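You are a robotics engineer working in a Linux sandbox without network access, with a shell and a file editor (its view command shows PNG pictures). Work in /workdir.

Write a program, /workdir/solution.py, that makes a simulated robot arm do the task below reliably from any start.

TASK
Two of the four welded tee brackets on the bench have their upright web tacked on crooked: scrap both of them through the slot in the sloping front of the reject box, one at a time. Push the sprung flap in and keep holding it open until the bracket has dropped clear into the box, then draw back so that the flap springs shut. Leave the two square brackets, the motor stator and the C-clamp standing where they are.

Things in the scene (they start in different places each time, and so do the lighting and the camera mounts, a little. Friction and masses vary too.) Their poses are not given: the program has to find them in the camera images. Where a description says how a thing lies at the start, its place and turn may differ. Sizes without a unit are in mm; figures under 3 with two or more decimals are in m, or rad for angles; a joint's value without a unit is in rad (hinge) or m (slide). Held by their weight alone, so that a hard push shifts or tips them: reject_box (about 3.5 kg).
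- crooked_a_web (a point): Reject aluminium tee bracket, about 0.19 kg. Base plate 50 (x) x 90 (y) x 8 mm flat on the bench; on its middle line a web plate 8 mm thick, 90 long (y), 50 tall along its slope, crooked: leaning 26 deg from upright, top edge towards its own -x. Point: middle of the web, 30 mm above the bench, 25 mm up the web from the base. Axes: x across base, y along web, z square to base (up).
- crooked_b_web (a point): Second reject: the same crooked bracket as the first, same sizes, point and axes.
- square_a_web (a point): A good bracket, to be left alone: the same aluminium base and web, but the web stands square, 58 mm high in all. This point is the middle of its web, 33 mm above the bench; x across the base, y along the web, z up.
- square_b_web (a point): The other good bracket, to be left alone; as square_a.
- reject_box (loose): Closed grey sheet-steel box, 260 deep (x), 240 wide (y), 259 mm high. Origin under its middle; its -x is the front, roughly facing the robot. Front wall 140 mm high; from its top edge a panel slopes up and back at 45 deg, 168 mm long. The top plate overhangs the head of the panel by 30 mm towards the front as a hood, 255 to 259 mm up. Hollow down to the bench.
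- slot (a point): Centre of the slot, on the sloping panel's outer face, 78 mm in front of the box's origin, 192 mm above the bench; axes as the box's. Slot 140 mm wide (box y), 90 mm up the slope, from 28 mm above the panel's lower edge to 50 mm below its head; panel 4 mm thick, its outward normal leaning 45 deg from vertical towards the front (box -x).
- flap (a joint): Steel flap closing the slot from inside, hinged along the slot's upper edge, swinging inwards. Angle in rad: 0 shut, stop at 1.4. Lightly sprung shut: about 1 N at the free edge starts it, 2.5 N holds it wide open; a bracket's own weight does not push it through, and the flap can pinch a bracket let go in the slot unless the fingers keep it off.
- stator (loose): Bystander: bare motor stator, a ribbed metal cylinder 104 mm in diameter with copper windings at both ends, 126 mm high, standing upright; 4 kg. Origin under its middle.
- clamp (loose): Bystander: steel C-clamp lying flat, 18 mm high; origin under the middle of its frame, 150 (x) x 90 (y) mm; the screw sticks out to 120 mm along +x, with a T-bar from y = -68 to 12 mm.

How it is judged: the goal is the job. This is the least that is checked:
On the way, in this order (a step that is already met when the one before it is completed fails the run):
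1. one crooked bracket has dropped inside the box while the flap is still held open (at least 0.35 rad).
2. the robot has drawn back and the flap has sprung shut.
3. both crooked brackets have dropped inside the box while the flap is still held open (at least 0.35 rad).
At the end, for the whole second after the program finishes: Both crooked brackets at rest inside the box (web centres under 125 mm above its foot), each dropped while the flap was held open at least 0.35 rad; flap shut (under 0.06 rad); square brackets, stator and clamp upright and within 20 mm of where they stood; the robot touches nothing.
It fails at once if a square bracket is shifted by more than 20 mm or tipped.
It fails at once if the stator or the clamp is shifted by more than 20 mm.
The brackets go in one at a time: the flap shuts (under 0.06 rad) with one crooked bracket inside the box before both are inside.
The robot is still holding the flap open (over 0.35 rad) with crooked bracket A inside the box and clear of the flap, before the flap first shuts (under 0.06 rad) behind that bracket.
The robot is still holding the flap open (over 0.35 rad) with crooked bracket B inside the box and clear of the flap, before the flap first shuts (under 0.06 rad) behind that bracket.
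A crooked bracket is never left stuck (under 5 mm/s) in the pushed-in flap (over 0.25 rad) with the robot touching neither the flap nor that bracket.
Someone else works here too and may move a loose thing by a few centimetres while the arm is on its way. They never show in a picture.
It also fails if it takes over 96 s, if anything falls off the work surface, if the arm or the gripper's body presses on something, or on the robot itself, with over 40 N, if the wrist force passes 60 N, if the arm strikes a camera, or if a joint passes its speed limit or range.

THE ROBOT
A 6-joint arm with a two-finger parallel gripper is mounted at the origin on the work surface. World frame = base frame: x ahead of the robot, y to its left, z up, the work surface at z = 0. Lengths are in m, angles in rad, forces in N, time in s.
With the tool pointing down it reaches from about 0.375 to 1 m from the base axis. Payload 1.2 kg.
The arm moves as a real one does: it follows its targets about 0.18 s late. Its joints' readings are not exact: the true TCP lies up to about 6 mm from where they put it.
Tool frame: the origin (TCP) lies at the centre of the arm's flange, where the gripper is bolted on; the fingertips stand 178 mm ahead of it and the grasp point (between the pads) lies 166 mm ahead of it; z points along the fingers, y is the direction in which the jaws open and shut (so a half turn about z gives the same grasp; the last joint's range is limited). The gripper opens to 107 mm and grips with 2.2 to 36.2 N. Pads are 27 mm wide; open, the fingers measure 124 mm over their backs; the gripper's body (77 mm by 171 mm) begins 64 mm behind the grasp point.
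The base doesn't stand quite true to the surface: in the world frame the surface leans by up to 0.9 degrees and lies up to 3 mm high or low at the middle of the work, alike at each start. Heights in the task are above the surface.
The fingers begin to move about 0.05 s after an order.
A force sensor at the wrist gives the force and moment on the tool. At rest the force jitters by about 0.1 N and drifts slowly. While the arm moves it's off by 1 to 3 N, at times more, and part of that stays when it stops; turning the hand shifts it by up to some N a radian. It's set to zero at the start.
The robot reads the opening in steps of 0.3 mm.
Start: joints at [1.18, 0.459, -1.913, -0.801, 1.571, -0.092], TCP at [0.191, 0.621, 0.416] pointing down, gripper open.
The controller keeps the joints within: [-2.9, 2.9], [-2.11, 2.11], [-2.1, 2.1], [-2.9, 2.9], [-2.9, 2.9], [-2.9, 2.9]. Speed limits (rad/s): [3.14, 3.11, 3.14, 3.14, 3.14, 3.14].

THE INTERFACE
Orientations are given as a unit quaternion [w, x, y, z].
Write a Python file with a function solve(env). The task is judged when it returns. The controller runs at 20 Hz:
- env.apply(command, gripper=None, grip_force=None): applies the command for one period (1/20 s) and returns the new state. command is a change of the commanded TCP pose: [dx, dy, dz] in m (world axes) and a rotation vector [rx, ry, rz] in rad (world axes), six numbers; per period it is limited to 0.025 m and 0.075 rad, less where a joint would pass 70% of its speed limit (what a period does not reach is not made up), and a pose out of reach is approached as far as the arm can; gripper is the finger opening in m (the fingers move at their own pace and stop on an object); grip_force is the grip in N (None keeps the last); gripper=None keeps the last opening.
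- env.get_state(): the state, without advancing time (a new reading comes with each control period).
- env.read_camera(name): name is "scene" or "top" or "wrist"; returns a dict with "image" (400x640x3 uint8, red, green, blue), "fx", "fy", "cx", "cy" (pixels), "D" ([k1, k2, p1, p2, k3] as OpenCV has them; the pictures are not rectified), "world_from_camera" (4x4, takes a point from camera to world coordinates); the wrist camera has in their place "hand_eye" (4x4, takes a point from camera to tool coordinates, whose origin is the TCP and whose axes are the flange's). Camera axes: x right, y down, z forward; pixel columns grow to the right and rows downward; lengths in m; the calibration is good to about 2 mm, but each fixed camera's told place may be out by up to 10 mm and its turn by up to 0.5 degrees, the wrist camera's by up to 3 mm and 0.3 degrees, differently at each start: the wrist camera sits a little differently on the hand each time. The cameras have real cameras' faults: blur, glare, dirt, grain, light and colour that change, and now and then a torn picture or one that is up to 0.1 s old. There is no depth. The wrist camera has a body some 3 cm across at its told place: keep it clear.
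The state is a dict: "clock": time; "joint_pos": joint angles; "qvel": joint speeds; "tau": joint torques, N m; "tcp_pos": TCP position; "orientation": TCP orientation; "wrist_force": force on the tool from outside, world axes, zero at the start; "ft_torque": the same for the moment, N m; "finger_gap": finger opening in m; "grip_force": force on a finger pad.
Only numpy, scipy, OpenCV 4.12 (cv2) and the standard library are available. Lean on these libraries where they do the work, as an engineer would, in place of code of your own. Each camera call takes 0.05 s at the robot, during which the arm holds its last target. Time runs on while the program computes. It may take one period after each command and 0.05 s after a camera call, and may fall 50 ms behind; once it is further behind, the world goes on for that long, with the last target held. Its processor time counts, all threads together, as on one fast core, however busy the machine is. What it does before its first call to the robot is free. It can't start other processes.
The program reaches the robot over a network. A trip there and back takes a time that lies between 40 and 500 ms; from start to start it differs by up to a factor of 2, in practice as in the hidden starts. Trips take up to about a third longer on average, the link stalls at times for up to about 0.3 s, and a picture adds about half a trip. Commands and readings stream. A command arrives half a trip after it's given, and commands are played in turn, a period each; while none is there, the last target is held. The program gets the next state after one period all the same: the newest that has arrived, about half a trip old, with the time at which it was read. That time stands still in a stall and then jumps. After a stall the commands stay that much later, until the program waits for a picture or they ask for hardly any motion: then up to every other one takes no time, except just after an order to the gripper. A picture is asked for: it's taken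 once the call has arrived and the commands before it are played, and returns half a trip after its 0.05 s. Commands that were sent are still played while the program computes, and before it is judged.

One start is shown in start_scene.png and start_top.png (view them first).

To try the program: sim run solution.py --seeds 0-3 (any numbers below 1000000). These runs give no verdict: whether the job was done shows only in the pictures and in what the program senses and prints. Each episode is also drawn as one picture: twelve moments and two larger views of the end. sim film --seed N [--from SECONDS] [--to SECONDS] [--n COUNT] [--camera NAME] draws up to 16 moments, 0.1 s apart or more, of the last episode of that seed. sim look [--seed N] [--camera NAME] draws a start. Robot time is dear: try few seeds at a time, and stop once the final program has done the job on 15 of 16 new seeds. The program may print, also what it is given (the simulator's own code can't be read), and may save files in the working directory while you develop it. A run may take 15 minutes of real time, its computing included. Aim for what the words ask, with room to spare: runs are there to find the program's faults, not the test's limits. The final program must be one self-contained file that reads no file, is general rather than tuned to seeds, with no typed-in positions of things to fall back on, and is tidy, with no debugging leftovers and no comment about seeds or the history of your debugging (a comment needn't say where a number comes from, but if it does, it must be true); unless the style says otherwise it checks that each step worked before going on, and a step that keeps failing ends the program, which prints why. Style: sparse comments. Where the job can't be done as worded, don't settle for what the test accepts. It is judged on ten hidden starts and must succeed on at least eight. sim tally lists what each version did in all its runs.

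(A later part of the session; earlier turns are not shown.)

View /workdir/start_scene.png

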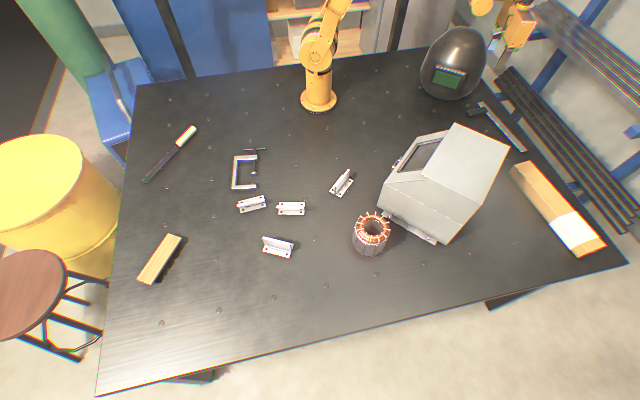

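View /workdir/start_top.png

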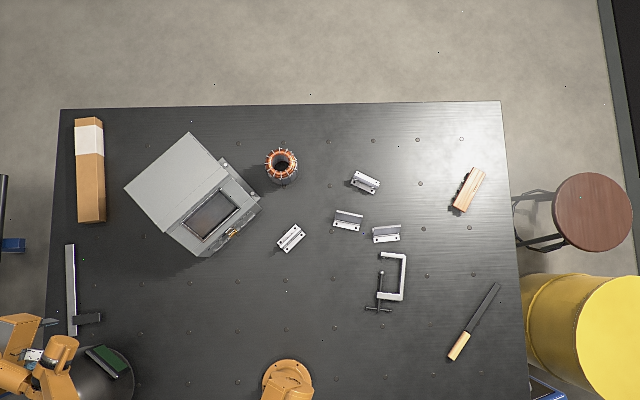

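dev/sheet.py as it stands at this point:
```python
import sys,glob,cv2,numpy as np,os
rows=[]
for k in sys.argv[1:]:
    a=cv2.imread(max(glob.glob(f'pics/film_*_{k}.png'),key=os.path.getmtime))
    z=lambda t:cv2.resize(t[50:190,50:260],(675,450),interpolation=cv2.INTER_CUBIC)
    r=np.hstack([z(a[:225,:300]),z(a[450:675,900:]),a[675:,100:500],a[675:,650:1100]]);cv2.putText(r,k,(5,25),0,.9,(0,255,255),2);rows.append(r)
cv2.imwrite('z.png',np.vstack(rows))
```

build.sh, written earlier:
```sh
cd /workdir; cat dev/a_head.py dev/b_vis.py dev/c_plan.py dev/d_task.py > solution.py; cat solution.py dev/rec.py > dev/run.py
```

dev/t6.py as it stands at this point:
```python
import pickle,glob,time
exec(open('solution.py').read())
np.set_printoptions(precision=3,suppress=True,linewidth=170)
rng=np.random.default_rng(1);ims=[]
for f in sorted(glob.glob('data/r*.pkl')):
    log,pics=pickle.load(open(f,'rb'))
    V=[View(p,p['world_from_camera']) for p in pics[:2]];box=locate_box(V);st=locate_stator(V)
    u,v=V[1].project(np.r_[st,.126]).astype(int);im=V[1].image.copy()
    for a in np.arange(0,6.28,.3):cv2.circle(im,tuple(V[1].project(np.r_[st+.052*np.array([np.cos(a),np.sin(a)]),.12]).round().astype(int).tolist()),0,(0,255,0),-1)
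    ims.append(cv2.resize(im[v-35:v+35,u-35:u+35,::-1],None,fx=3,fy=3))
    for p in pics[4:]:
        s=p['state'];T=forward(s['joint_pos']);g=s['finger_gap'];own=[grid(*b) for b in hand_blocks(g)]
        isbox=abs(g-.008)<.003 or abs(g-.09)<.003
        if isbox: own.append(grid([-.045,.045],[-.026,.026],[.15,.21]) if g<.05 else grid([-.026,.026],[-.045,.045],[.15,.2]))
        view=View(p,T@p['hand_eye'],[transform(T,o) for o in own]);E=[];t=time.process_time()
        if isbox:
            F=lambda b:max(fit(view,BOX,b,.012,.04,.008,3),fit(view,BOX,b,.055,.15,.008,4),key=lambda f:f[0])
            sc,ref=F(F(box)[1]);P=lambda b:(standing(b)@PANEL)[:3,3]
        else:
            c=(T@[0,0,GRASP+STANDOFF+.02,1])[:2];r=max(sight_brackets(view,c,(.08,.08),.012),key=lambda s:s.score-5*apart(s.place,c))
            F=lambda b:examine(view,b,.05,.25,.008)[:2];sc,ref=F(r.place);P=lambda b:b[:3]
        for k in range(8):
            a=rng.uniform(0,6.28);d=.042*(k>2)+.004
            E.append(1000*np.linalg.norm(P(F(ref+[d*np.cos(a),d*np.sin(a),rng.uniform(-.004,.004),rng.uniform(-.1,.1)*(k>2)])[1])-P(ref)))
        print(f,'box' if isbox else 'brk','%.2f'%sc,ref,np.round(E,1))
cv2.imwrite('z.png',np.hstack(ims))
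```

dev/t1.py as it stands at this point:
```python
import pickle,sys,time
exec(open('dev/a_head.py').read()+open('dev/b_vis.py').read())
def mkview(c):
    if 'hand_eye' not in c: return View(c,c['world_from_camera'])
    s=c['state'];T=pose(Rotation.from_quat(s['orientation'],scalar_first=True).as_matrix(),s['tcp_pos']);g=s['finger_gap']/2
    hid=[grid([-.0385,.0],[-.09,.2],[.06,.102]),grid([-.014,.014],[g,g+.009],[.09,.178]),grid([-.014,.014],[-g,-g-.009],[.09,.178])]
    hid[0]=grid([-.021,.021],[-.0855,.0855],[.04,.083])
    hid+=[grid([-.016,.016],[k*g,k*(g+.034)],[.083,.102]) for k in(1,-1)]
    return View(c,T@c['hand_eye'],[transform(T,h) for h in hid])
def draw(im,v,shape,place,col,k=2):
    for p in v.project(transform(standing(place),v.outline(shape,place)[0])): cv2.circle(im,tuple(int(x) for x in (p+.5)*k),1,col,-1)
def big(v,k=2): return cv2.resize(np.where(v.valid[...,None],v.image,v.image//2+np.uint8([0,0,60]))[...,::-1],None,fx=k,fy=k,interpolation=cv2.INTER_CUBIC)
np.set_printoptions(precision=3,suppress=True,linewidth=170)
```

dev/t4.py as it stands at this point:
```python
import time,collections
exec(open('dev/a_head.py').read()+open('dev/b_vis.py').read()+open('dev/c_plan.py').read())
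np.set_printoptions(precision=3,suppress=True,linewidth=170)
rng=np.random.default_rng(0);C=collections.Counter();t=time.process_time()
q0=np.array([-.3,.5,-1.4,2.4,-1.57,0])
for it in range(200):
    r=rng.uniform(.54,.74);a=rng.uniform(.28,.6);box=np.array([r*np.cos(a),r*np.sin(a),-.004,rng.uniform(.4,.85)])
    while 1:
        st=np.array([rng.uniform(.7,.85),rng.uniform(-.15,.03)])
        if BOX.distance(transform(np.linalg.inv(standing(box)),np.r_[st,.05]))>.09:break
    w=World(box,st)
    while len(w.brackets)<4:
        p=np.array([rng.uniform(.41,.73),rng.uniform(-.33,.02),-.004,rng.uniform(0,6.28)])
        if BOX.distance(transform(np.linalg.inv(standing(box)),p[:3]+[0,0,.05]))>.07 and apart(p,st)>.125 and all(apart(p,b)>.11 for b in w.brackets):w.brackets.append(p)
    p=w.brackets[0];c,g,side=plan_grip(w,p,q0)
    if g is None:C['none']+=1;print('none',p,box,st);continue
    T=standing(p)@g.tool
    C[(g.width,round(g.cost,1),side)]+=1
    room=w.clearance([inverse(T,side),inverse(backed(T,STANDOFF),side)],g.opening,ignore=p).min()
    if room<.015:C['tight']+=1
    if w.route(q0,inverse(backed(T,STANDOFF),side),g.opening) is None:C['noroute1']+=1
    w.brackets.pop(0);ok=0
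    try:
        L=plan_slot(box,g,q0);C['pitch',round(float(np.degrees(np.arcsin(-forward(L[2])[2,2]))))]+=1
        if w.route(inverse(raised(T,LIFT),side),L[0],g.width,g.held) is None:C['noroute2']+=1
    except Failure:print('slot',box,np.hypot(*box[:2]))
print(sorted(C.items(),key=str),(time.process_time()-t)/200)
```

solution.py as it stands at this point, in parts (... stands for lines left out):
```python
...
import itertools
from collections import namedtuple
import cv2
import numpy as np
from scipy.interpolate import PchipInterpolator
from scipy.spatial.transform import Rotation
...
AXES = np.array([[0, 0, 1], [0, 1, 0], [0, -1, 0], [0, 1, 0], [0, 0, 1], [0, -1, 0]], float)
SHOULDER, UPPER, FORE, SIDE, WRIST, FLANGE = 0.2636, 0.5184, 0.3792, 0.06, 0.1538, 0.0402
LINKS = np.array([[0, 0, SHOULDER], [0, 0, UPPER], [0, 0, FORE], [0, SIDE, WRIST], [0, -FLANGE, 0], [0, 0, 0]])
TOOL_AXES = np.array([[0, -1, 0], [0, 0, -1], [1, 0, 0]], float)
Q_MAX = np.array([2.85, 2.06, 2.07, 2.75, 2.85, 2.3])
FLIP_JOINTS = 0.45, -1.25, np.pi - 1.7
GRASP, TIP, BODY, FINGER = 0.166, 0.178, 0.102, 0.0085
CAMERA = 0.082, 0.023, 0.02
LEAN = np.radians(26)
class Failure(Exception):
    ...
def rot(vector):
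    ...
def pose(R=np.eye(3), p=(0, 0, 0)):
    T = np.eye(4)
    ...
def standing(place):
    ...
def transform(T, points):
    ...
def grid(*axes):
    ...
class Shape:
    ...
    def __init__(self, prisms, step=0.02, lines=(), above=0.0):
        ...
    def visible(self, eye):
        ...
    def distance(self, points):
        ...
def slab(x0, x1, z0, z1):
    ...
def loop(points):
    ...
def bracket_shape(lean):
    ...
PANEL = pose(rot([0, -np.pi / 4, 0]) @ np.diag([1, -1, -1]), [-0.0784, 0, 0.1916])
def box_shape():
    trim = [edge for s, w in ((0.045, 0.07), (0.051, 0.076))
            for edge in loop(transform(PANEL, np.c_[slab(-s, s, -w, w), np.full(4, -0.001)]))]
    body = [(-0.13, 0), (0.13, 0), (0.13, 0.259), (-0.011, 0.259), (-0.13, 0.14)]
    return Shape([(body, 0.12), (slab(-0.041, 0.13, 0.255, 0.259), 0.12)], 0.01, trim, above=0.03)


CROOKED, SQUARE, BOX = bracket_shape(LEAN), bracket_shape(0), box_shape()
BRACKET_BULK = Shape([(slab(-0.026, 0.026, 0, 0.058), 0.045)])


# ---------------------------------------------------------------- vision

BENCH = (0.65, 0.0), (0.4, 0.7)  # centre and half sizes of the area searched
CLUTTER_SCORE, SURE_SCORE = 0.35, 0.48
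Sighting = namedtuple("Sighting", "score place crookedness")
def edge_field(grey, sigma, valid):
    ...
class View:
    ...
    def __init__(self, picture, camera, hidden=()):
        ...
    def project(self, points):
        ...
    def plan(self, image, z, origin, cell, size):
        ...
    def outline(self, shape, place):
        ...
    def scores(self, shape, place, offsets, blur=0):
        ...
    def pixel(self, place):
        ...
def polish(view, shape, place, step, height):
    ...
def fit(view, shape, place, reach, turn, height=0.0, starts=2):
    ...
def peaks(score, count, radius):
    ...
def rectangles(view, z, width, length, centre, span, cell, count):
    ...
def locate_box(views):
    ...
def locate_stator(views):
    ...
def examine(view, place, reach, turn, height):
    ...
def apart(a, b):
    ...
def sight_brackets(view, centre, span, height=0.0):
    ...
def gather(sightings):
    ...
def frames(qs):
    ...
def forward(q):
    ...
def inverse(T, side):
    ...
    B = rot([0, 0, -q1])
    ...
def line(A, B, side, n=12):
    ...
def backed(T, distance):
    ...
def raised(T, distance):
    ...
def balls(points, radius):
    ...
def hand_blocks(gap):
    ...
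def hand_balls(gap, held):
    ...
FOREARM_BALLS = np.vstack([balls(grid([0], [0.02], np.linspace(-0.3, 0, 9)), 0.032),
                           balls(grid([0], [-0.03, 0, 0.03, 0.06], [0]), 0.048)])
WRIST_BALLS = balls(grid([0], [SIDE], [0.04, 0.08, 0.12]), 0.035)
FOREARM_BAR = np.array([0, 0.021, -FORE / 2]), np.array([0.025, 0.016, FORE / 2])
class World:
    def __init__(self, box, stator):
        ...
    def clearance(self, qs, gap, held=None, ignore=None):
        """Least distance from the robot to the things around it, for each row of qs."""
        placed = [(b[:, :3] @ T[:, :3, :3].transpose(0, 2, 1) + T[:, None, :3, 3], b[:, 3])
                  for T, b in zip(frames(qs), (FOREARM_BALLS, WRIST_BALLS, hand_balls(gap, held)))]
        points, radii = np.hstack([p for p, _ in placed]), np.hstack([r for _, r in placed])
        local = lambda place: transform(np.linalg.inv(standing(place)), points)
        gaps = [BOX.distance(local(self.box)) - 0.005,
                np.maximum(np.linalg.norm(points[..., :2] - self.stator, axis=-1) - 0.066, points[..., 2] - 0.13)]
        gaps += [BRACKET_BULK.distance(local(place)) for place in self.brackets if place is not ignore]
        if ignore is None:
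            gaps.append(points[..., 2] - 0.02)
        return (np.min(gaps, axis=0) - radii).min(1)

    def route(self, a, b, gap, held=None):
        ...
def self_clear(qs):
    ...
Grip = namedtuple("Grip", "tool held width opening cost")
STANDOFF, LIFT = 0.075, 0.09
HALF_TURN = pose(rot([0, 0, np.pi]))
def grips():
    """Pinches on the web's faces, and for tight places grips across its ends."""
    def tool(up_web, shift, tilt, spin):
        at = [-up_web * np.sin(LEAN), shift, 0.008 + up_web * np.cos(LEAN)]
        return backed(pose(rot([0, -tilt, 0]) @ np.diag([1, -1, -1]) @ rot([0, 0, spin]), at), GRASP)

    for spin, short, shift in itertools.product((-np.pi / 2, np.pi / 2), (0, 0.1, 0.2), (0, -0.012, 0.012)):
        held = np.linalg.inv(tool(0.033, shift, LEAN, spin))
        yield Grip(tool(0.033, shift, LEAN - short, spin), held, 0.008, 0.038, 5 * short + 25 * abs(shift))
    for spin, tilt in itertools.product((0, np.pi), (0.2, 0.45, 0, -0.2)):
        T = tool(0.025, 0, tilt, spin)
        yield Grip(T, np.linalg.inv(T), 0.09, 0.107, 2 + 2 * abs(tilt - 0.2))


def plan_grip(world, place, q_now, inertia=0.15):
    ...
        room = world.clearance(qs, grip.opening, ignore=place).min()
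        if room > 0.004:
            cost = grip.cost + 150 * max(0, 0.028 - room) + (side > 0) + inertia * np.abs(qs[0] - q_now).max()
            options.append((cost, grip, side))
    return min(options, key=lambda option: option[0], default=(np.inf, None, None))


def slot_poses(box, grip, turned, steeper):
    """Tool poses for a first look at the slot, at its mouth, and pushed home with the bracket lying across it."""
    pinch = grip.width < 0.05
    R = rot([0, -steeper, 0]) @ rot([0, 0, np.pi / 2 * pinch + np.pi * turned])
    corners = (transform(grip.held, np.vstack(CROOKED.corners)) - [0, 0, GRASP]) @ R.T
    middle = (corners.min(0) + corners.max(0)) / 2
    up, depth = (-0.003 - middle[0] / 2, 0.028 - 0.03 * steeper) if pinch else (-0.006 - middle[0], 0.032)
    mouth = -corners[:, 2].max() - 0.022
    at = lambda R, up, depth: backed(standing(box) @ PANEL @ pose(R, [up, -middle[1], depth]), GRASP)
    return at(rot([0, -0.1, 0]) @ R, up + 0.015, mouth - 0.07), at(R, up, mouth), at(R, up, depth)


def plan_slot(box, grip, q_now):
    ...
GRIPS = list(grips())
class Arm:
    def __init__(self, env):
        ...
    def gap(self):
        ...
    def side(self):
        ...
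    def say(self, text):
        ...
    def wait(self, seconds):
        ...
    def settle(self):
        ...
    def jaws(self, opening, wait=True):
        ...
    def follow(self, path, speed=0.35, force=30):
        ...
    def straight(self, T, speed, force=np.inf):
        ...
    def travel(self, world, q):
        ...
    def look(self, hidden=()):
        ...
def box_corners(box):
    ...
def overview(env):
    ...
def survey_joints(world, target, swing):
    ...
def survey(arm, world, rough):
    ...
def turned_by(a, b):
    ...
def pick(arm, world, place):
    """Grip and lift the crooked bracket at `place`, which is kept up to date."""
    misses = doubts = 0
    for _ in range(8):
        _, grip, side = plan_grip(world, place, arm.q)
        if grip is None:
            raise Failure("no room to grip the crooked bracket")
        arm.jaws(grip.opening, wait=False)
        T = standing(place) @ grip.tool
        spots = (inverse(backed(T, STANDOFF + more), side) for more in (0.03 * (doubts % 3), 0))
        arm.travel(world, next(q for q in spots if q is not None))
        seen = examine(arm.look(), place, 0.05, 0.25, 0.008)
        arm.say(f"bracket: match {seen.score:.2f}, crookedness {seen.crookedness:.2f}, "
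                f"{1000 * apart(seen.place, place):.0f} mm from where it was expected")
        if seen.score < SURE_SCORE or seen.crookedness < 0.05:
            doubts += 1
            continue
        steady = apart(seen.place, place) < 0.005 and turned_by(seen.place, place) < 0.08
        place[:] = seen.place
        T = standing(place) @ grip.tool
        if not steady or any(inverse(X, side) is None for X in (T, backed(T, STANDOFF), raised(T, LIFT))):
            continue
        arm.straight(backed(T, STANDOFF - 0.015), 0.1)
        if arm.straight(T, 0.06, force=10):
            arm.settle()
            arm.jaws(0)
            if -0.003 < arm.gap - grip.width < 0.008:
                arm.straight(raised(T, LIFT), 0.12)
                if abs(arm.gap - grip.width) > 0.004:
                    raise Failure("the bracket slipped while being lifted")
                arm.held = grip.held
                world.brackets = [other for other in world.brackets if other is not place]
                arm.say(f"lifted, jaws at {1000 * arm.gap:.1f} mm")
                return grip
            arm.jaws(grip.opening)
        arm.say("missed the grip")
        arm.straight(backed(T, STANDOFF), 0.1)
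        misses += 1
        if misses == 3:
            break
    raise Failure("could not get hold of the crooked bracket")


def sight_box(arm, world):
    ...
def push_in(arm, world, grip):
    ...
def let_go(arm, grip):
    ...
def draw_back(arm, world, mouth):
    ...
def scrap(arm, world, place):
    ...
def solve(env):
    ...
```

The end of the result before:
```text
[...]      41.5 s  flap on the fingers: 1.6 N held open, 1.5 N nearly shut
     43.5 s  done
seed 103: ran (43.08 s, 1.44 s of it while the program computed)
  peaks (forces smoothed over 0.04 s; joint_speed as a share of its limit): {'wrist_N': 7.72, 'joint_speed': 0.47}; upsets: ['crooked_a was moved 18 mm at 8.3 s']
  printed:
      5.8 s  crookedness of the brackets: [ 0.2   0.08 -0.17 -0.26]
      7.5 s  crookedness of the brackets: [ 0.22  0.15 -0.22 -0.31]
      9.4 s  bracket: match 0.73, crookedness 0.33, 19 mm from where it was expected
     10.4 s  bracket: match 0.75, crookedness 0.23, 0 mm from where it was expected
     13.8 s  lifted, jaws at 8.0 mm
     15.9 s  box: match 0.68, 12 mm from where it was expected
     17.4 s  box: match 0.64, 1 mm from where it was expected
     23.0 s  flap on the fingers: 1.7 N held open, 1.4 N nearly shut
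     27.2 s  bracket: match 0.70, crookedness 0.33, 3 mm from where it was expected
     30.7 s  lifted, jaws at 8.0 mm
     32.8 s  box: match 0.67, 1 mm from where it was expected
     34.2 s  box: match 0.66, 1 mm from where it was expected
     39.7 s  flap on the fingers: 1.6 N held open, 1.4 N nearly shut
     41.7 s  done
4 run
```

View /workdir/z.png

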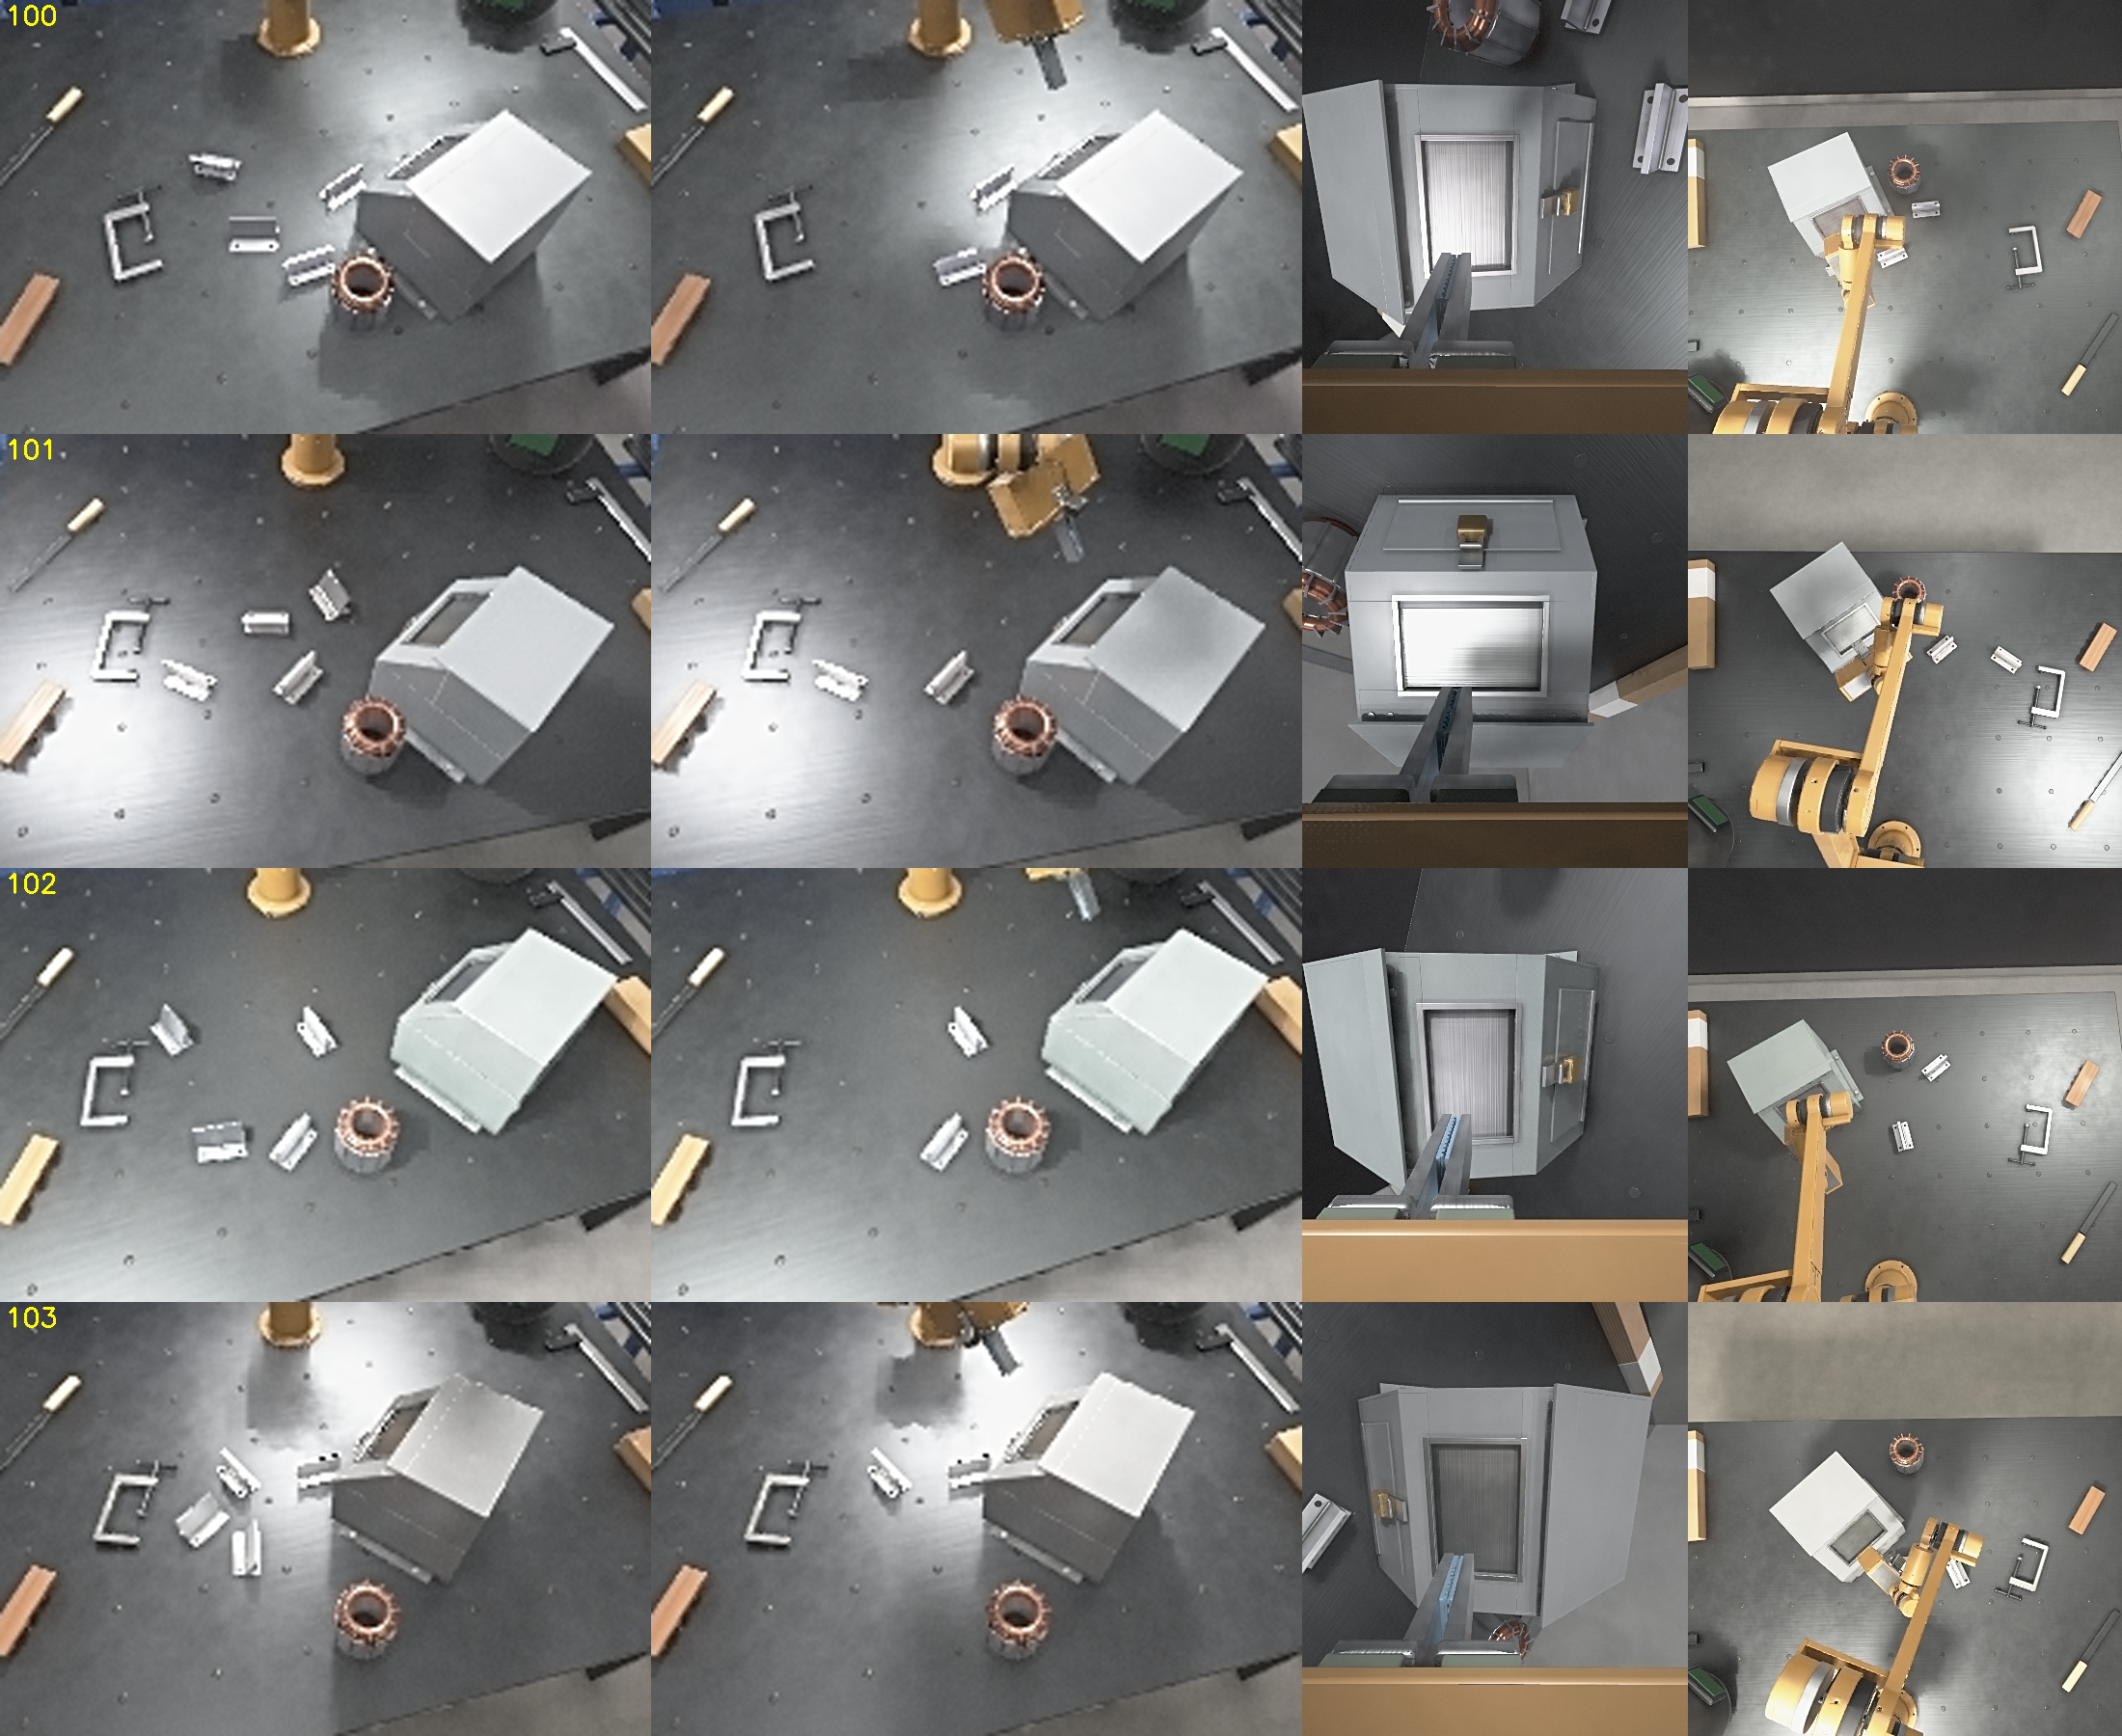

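```bash
cd /workdir; cat > dev/t7.py <<'E'
import pickle,glob
exec(open('solution.py').read())
np.set_printoptions(precision=3,suppress=True,linewidth=170)
def wv(p):
    s=p['state'];T=forward(s['joint_pos']);return View(p,T@p['hand_eye'],[transform(T,grid(*b)) for b in hand_blocks(s['finger_gap'])])
for f in sorted(glob.glob('data/r*.pkl')):
    log,pics=pickle.load(open(f,'rb'))
    box=locate_box([View(p,p['world_from_camera']) for p in pics[:2]])
    p=[p for p in pics[4:] if abs(p['state']['finger_gap']-.008)<.003 or abs(p['state']['finger_gap']-.09)<.003][0]
    ref=fit(wv(p),BOX,box,.03,.1,.008,4)[1]
    e=lambda b:round(1000*np.linalg.norm(transform(standing(b),np.array([-.13,-.12,.14]))-transform(standing(ref),np.array([-.13,-.12,.14]))))
    print(f,e(box),[(round(float(s),2),e(b)) for s,b in(fit(wv(p),BOX,box,.03,.06,.008,3) for p in pics[2:4])])
E
OMP_NUM_THREADS=1 python3 dev/t7.py
```

```text
data/r08649.pkl 8 [(0.0, 43), (0.0, 47)]
data/r21085.pkl 8 [(0.17, 7), (0.02, 9)]
data/r39083.pkl 12 [(0.0, 52), (0.0, 51)]
data/r40809.pkl 10 [(0.84, 2), (0.25, 4)]
data/r45433.pkl 12 [(0.05, 7), (0.0, 37)]
data/r45741.pkl 13 [(0.34, 4), (0.04, 11)]
data/r76510.pkl 10 [(0.01, 24), (0.0, 49)]
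data/r78808.pkl 9 [(0.21, 5), (0.02, 6)]
```

```bash
cd /workdir; sim run solution.py --seeds 104-107 | grep -v "scrapped\|drawn"; python3 dev/sheet.py 104 105 106 107
```

View /workdir/z.png

```text
seed 104: ran (45.35 s, 1.81 s of it while the program computed)
  peaks (forces smoothed over 0.04 s; joint_speed as a share of its limit): {'wrist_N': 11.22, 'joint_speed': 0.47}
  printed:
      7.3 s  crookedness of the brackets: [ 0.36  0.29 -0.28 -0.29]
      9.1 s  crookedness of the brackets: [ 0.33  0.29 -0.21 -0.29]
     11.8 s  bracket: match 0.84, crookedness 0.40, 1 mm from where it was expected
     15.3 s  lifted, jaws at 8.0 mm
     17.8 s  box: match 0.72, 9 mm from where it was expected
     19.3 s  box: match 0.68, 1 mm from where it was expected
     24.8 s  flap on the fingers: 1.6 N held open, 1.4 N nearly shut
     29.1 s  bracket: match 0.71, crookedness 0.22, 4 mm from where it was expected
     32.5 s  lifted, jaws at 8.0 mm
     35.1 s  box: match 0.68, 2 mm from where it was expected
     36.5 s  box: match 0.65, 1 mm from where it was expected
     41.9 s  flap on the fingers: 1.6 N held open, 1.4 N nearly shut
     44.0 s  done
seed 105: ran (37.17 s, 1.67 s of it while the program computed)
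  peaks (forces smoothed over 0.04 s; joint_speed as a share of its limit): {'wrist_N': 8.6, 'joint_speed': 0.47}; upsets: ['crooked_a was moved 29 mm at 34.8 s']
  printed:
      7.2 s  crookedness of the brackets: [ 0.32  0.18 -0.2  -0.34]
      9.0 s  crookedness of the brackets: [ 0.22  0.15 -0.15 -0.32]
     14.8 s  bracket: match 0.85, crookedness 0.34, 5 mm from where it was expected
     15.7 s  bracket: match 0.82, crookedness 0.39, 0 mm from where it was expected
     19.3 s  lifted, jaws at 8.0 mm
     24.5 s  box: match 0.67, 8 mm from where it was expected
     26.0 s  box: match 0.61, 1 mm from where it was expected
     31.4 s  flap on the fingers: 1.8 N held open, 1.5 N nearly shut
     35.8 s  bracket: match 0.75, crookedness 0.26, 25 mm from where it was expected
     35.8 s  stopped: no room to grip the crooked bracket
seed 106: ran (56.74 s, 1.74 s of it while the program computed)
  peaks (forces smoothed over 0.04 s; joint_speed as a share of its limit): {'wrist_N': 7.77, 'joint_speed': 0.5}
  printed:
      6.3 s  crookedness of the brackets: [ 0.28  0.24 -0.14 -0.27]
      8.0 s  crookedness of the brackets: [ 0.25  0.23 -0.21 -0.23]
     13.8 s  bracket: match 0.79, crookedness 0.33, 2 mm from where it was expected
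     17.2 s  lifted, jaws at 8.0 mm
     22.6 s  box: match 0.73, 8 mm from where it was expected
     24.2 s  box: match 0.63, 1 mm from where it was expected
     29.6 s  flap on the fingers: 1.7 N held open, 1.4 N nearly shut
     36.8 s  bracket: match 0.80, crookedness 0.37, 4 mm from where it was expected
     37.7 s  bracket: match 0.82, crookedness 0.40, 0 mm from where it was expected
     41.2 s  lifted, jaws at 8.0 mm
     46.4 s  box: match 0.72, 1 mm from where it was expected
     47.8 s  box: match 0.64, 1 mm from where it was expected
     53.3 s  flap on the fingers: 1.6 N held open, 1.4 N nearly shut
     55.3 s  done
seed 107: ran (42.32 s, 1.79 s of it while the program computed)
  peaks (forces smoothed over 0.04 s; joint_speed as a share of its limit): {'wrist_N': 12.57, 'joint_speed': 0.48}
  printed:
      6.1 s  crookedness of the brackets: [ 0.26  0.21 -0.26 -0.26]
      7.7 s  crookedness of the brackets: [ 0.27  0.19 -0.23 -0.29]
      9.6 s  bracket: match 0.73, crookedness 0.27, 2 mm from where it was expected
     13.0 s  lifted, jaws at 8.0 mm
     15.0 s  box: match 0.67, 18 mm from where it was expected
     16.5 s  box: match 0.70, 1 mm from where it was expected
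     21.9 s  flap on the fingers: 1.6 N held open, 1.5 N nearly shut
     26.3 s  bracket: match 0.74, crookedness 0.28, 1 mm from where it was expected
     29.7 s  lifted, jaws at 8.0 mm
     32.1 s  box: match 0.68, 1 mm from where it was expected
     33.5 s  box: match 0.70, 1 mm from where it was expected
     39.0 s  flap on the fingers: 1.6 N held open, 1.5 N nearly shut
     41.0 s  done
4 run
```

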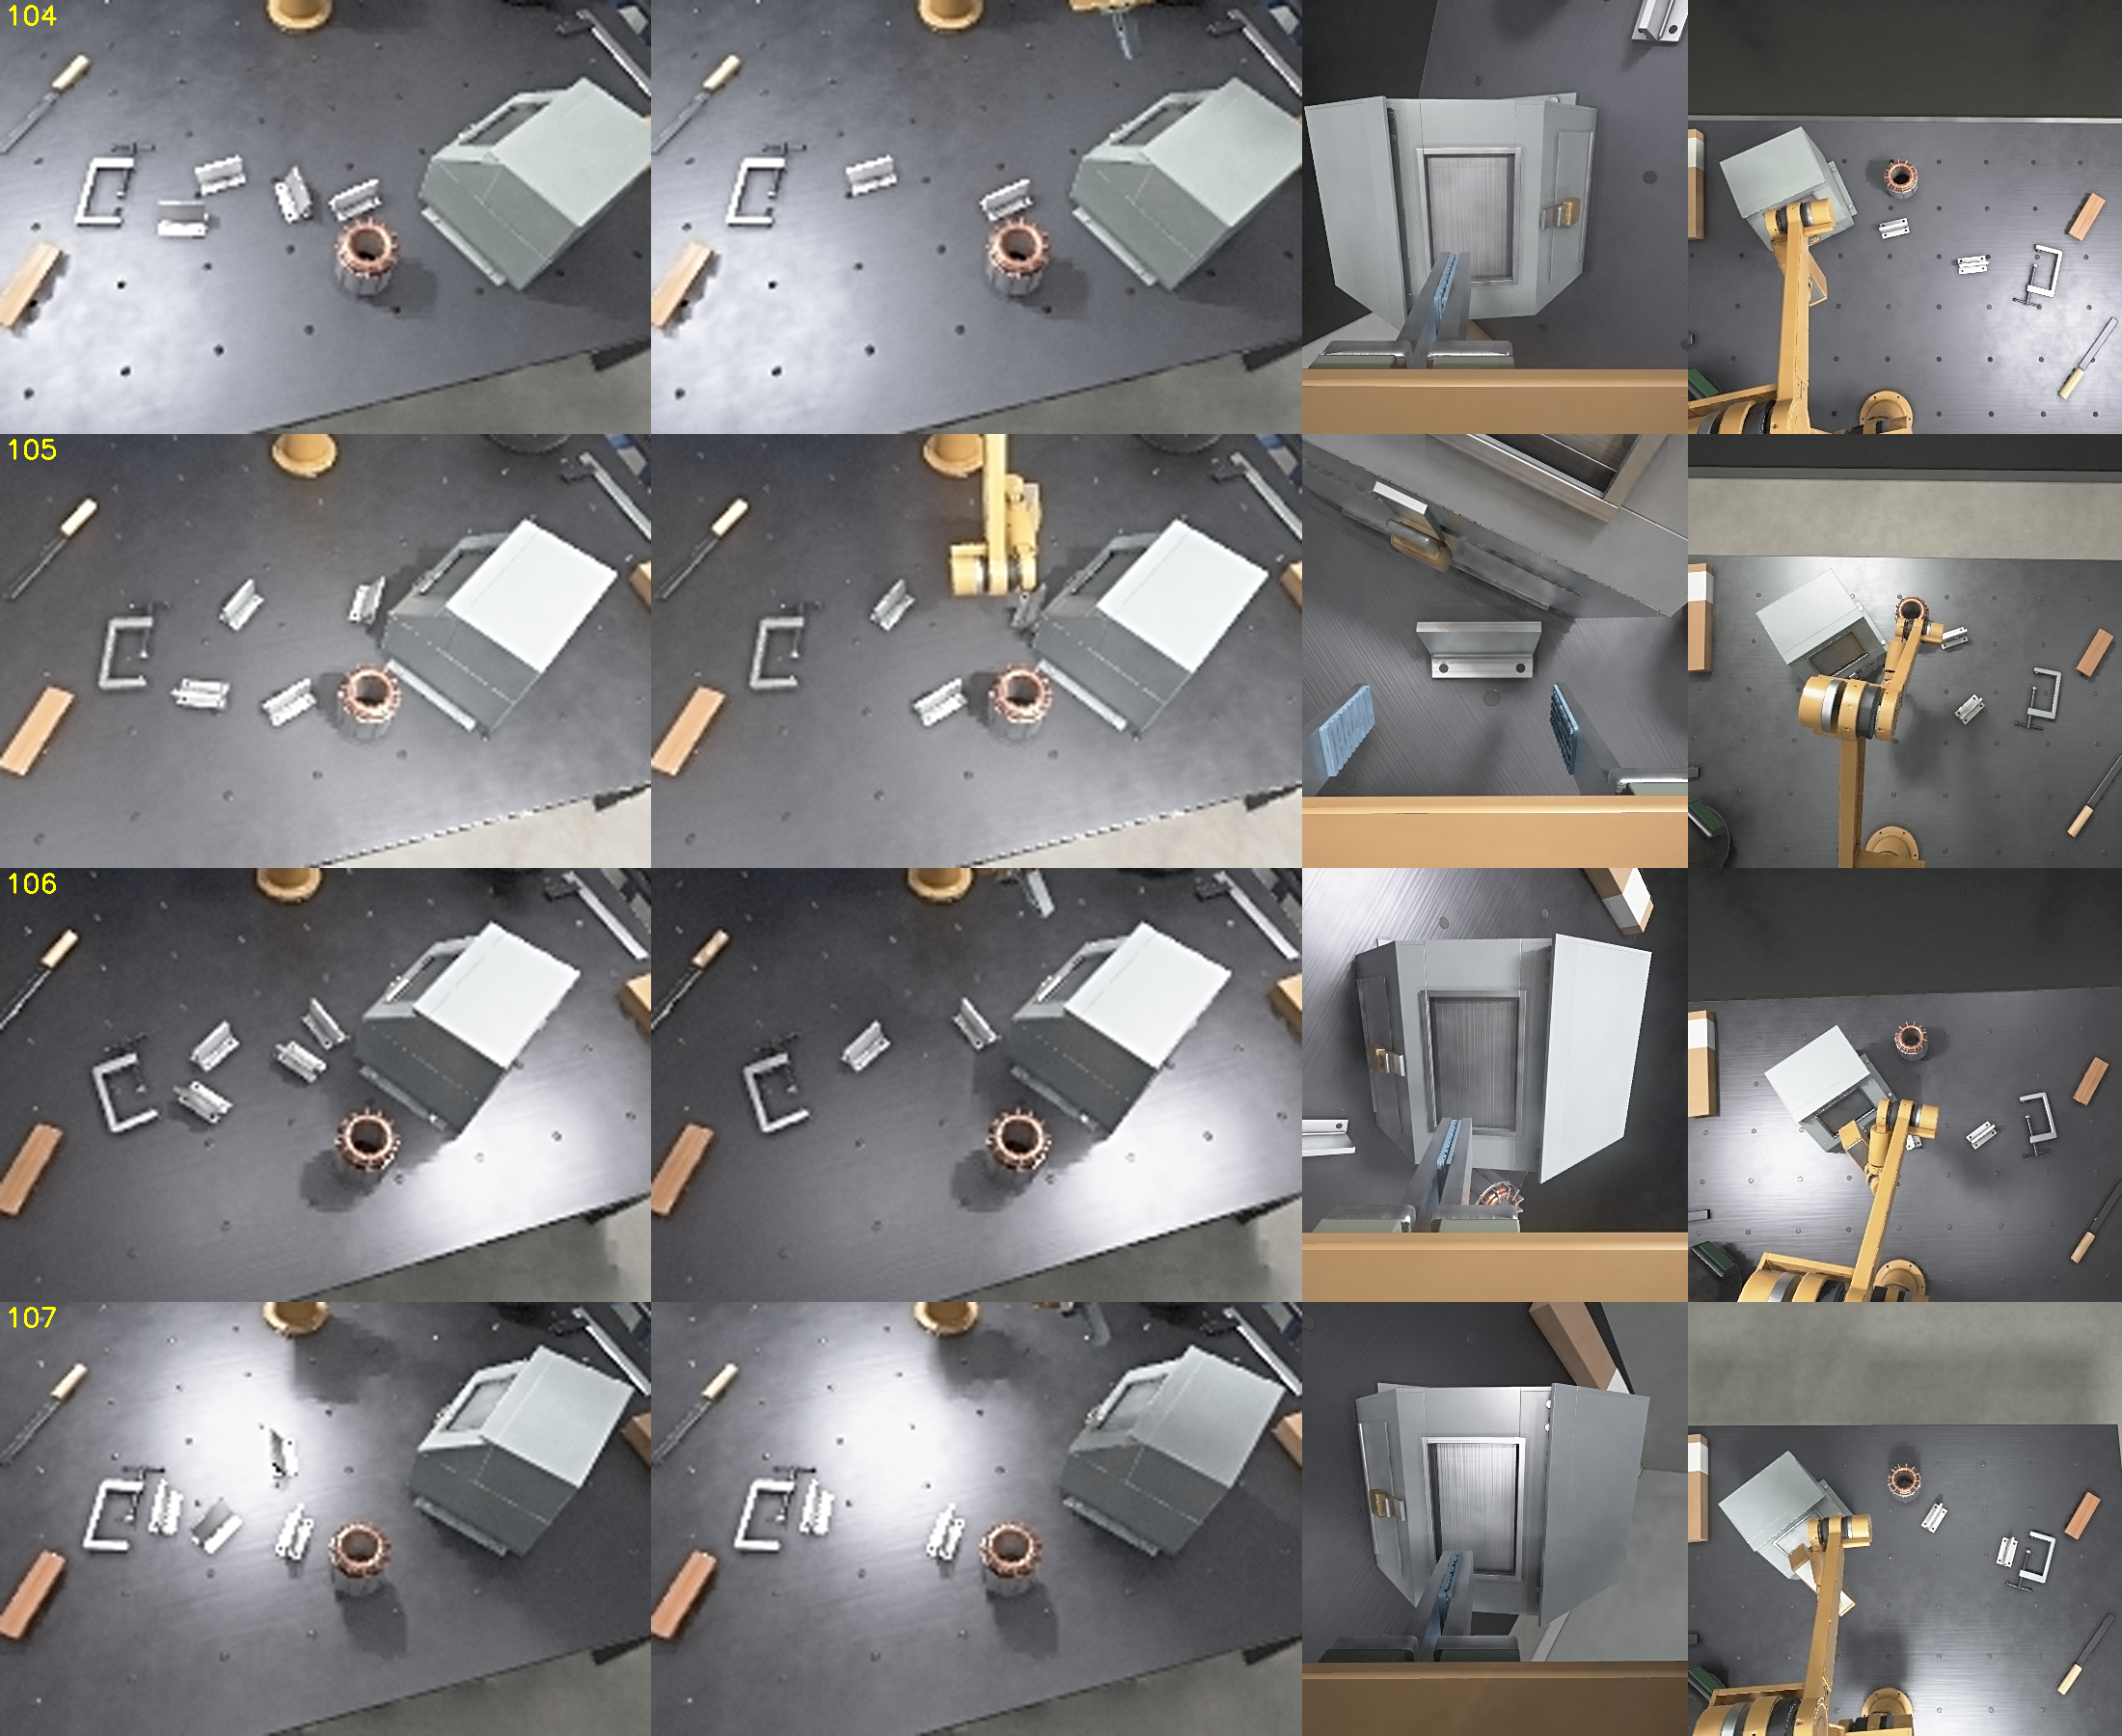

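```bash
cd /workdir; cat > dev/t8.py <<'E'
import time,collections,sys
exec(open('solution.py').read())
np.set_printoptions(precision=3,suppress=True,linewidth=170)
rng=np.random.default_rng(0);C=collections.Counter()
q0=np.array([.3,.4,-1.7,1.7,-1.7,1.4]);n=0
while n<300:
    r=rng.uniform(.59,.73);a=rng.uniform(.28,.6);box=np.array([r*np.cos(a),r*np.sin(a),-.004,rng.uniform(.4,.85)])
    D=lambda P:BOX.distance(transform(np.linalg.inv(standing(box)),P))
    while 1:
        st=np.array([rng.uniform(.7,.85),rng.uniform(-.15,.03)])
        if D(np.r_[st,.05])>.09:break
    w=World(box,st)
    while len(w.brackets)<4:
        p=np.array([rng.uniform(.41,.73),rng.uniform(-.33,.03),-.004,rng.uniform(0,6.28)])
        if D(p[:3]+[0,0,.05])>.06 and apart(p,st)>.125 and all(apart(p,b)>.11 for b in w.brackets):w.brackets.append(p)
    p=w.brackets[0];a=rng.uniform(0,6.28);p[:2]+=.028*np.array([np.cos(a),np.sin(a)])
    C['all']+=1
    if D(transform(standing(p),np.vstack(CROOKED.corners))).min()<.008 or min(D(p[:3]+[0,0,.05]),apart(p,st)-.05)>.1:continue
    n+=1
    c,g,side=plan_grip(w,p,q0)
    if g is None:C['none']+=1;print('none',p,transform(np.linalg.inv(standing(box)),p[:3]),round((p[3]-box[3])%6.283,2),round(apart(p,st),3));continue
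    T=standing(p)@g.tool;C[(g.width,round(g.cost,1))]+=1
    if w.route(q0,inverse(backed(T,STANDOFF),side),g.opening) is None:C['noroute1']+=1
    L=lift_pose(w,p,g,side) if 'lift_pose' in dir() else raised(T,LIFT)
    C['slant']+=int(abs(L[0,3]-T[0,3])>1e-6)
    w.brackets.pop(0);q=inverse(L,side)
    if w.route(q,plan_slot(box,g,q)[0],g.width,g.held) is None:C['noroute2']+=1
print(sorted(C.items(),key=str))
E
export OMP_NUM_THREADS=1; python3 dev/t8.py | tail -1
python3 - <<'E'
s=open('dev/b_vis.py').read()
s=s.replace("BRACKET_BULK = ","PADLOCK = Shape([(slab(-0.148, -0.13, 0.06, 0.135), 0.015)])\nBRACKET_BULK = ")
open('dev/b_vis.py','w').write(s)
s=open('dev/c_plan.py').read()
s=s.replace("gaps = [BOX.distance(local(self.box)) - 0.005,","gaps = [BOX.distance(local(self.box)) - 0.005, PADLOCK.distance(local(self.box)),")
s=s.replace("""    for spin, tilt in itertools.product((0, np.pi), (0.2, 0.45, 0, -0.2)):
""","""    # Leaning far from the web, only the spin that later puts the web's top towards the flap's hinge will do.
    for spin, tilt in [*itertools.product((0, np.pi), (0.2, 0.45, 0, -0.2)), (0, -0.35), (0, -0.5), (0, -0.65)]:
""").replace("2 + 2 * abs(tilt - 0.2)","2 + 2 * abs(tilt - 0.2) + (tilt < -0.3)")
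s=s.replace("""    up, depth = (-0.003 - middle[0] / 2, 0.028 - 0.03 * steeper) if pinch else (-0.006 - middle[0], 0.032)
""","""    if pinch:
        up, depth = -0.003 - middle[0] / 2, 0.028 - 0.03 * steeper
    else:
        up, depth = -middle[0] - 0.2 * (0.08 - np.ptp(corners[:, 0])), 0.032
""")
s=s.replace("""def slot_poses(""",'''def lift_pose(world, place, grip, side):
    """Where to lift to: straight up, or back along the fingers if that keeps the bracket clearer."""
    T = standing(place) @ grip.tool

    def room(end):
        path = line(T, end, side)
        if path is None or not self_clear(path):
            return -np.inf
        return min(0.015, world.clearance(path[3:], grip.width, grip.held, ignore=place).min())

    return max(raised(T, LIFT), backed(T, -LIFT / T[2, 2]), key=room)


def slot_poses(''')
open('dev/c_plan.py','w').write(s)
s=open('dev/d_task.py').read()
s=s.replace("arm.straight(raised(T, LIFT), 0.12)","arm.straight(lift_pose(world, place, grip, side), 0.12)")
open('dev/d_task.py','w').write(s)
E
sh dev/build.sh; python3 dev/t8.py; python3 - <<'E'
exec(open('solution.py').read())
box=np.array([.62,.24,0,.55])
for g in GRIPS[18:]:
  for st in (0,.18):
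    H=np.linalg.inv(standing(box)@PANEL)@slot_poses(box,g,int(np.allclose(0,0) and inverse(slot_poses(box,g,0,st)[2],-1) is None),st)[2]
    c=transform(H@g.held,np.vstack(CROOKED.corners));f=transform(H,grid([-.0135,.0135],[0],[TIP]))
    ang=lambda c:np.arctan2(c[:,2]-.005,.045-c[:,0]).max()
    print(round(g.cost,1),st,'s range',c[:,0].min().round(3),c[:,0].max().round(3),'min depth',c[:,2].min().round(3),'flap by bracket %.2f fingers %.2f'%(ang(c),ang(f)))
E
```

```text
[('all', 2845), ('none', 29), ('slant', 0), ((0.008, 0), 69), ((0.008, 0.3), 61), ((0.008, 0.5), 27), ((0.008, 0.8), 21), ((0.008, 1.0), 12), ((0.008, 1.3), 13), ((0.09, 2.0), 6), ((0.09, 2.4), 16), ((0.09, 2.8), 46)]
none [ 0.587  0.051 -0.004  5.257] [-0.213 -0.084  0.   ] 4.48 0.168
none [ 0.591 -0.038 -0.004  3.166] [-0.125 -0.19   0.   ] 2.53 0.195
none [ 0.531  0.024 -0.004  2.356] [-0.216 -0.067  0.   ] 1.58 0.227
none [ 0.581 -0.073 -0.004  4.521] [-0.195 -0.218  0.   ] 3.95 0.147
none [ 0.558 -0.016 -0.004  2.956] [-0.18  -0.182  0.   ] 2.25 0.184
none [ 0.646 -0.028 -0.004  3.439] [-0.121 -0.217  0.   ] 2.79 0.151
none [ 0.743 -0.01  -0.004  4.731] [ 0.04  -0.257  0.   ] 4.21 0.135
none [ 0.592 -0.036 -0.004  4.368] [-0.22  -0.193  0.   ] 3.85 0.137
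none [ 0.753 -0.137 -0.004  3.4  ] [-0.129 -0.343  0.   ] 2.64 0.114
none [ 0.546 -0.081 -0.004  4.894] [-0.219 -0.171  0.   ] 4.13 0.223
none [ 0.589 -0.014 -0.004  4.968] [-0.107 -0.244  0.   ] 4.52 0.129
none [ 0.695  0.035 -0.004  3.701] [-0.032 -0.178  0.   ] 3.15 0.131
none [ 0.632  0.003 -0.004  3.905] [-0.095 -0.206  0.   ] 3.36 0.201
none [ 0.505  0.037 -0.004  2.575] [-0.22  -0.109  0.   ] 1.82 0.31
none [ 0.568 -0.034 -0.004  5.565] [-0.125 -0.212  0.   ] 4.98 0.15
none [ 0.627 -0.07  -0.004  2.753] [-0.078 -0.253  0.   ] 2.32 0.106
none [ 0.581 -0.15  -0.004  4.408] [-0.251 -0.296  0.   ] 3.82 0.134
none [ 0.658 -0.069 -0.004  5.402] [-0.088 -0.24   0.   ] 4.69 0.119
none [ 0.663 -0.018 -0.004  0.646] [-0.081 -0.215  0.   ] 0.01 0.14
none [ 0.598 -0.041 -0.004  4.711] [-0.117 -0.237  0.   ] 4.24 0.123
none [ 0.586 -0.005 -0.004  4.991] [-0.189 -0.117  0.   ] 4.39 0.24
[('all', 2845), ('none', 21), ('slant', 40), ((0.008, 0), 69), ((0.008, 0.3), 59), ((0.008, 0.5), 27), ((0.008, 0.8), 22), ((0.008, 1.0), 12), ((0.008, 1.3), 13), ((0.09, 2.0), 5), ((0.09, 2.4), 15), ((0.09, 2.8), 41), ((0.09, 4.1), 7), ((0.09, 4.4), 7), ((0.09, 4.7), 2)]
2.0 0 s range -0.031 0.019 min depth 0.007 flap by bracket 1.13 fingers 0.89
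2.0 0.18 s range -0.031 0.019 min depth 0.008 flap by bracket 1.15 fingers 0.95
2.5 0 s range -0.031 0.018 min depth 0.007 flap by bracket 1.06 fingers 0.78
2.5 0.18 s range -0.031 0.019 min depth 0.007 flap by bracket 1.12 fingers 0.85
2.4 0 s range -0.031 0.019 min depth 0.008 flap by bracket 1.14 fingers 0.97
2.4 0.18 s range -0.034 0.025 min depth 0.009 flap by bracket 1.11 fingers 1.00
2.8 0 s range -0.034 0.026 min depth 0.01 flap by bracket 1.11 fingers 1.02
2.8 0.18 s range -0.036 0.03 min depth 0.012 flap by bracket 1.05 fingers 1.03
2.0 0 s range -0.031 0.019 min depth 0.007 flap by bracket 1.17 fingers 0.74
2.0 0.18 s range -0.031 0.019 min depth 0.007 flap by bracket 1.17 fingers 0.80
2.5 0 s range -0.031 0.018 min depth 0.007 flap by bracket 1.16 fingers 0.82
2.5 0.18 s range -0.03 0.016 min depth 0.007 flap by bracket 1.15 fingers 0.88
2.4 0 s range -0.031 0.019 min depth 0.008 flap by bracket 1.15 fingers 0.68
2.4 0.18 s range -0.031 0.019 min depth 0.007 flap by bracket 1.17 fingers 0.73
2.8 0 s range -0.034 0.026 min depth 0.01 flap by bracket 1.20 fingers 0.69
2.8 0.18 s range -0.031 0.02 min depth 0.008 flap by bracket 1.16 fingers 0.69
4.1 0 s range -0.036 0.03 min depth 0.012 flap by bracket 1.06 fingers 1.04
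4.1 0.18 s range -0.037 0.033 min depth 0.015 flap by bracket 1.00 fingers 1.04
4.4 0 s range -0.037 0.032 min depth 0.014 flap by bracket 1.01 fingers 1.06
4.4 0.18 s range -0.037 0.034 min depth 0.018 flap by bracket 1.07 fingers 1.04
4.7 0 s range -0.037 0.034 min depth 0.017 flap by bracket 1.05 fingers 1.06
4.7 0.18 s range -0.038 0.034 min depth 0.021 flap by bracket 1.15 fingers 1.03
```

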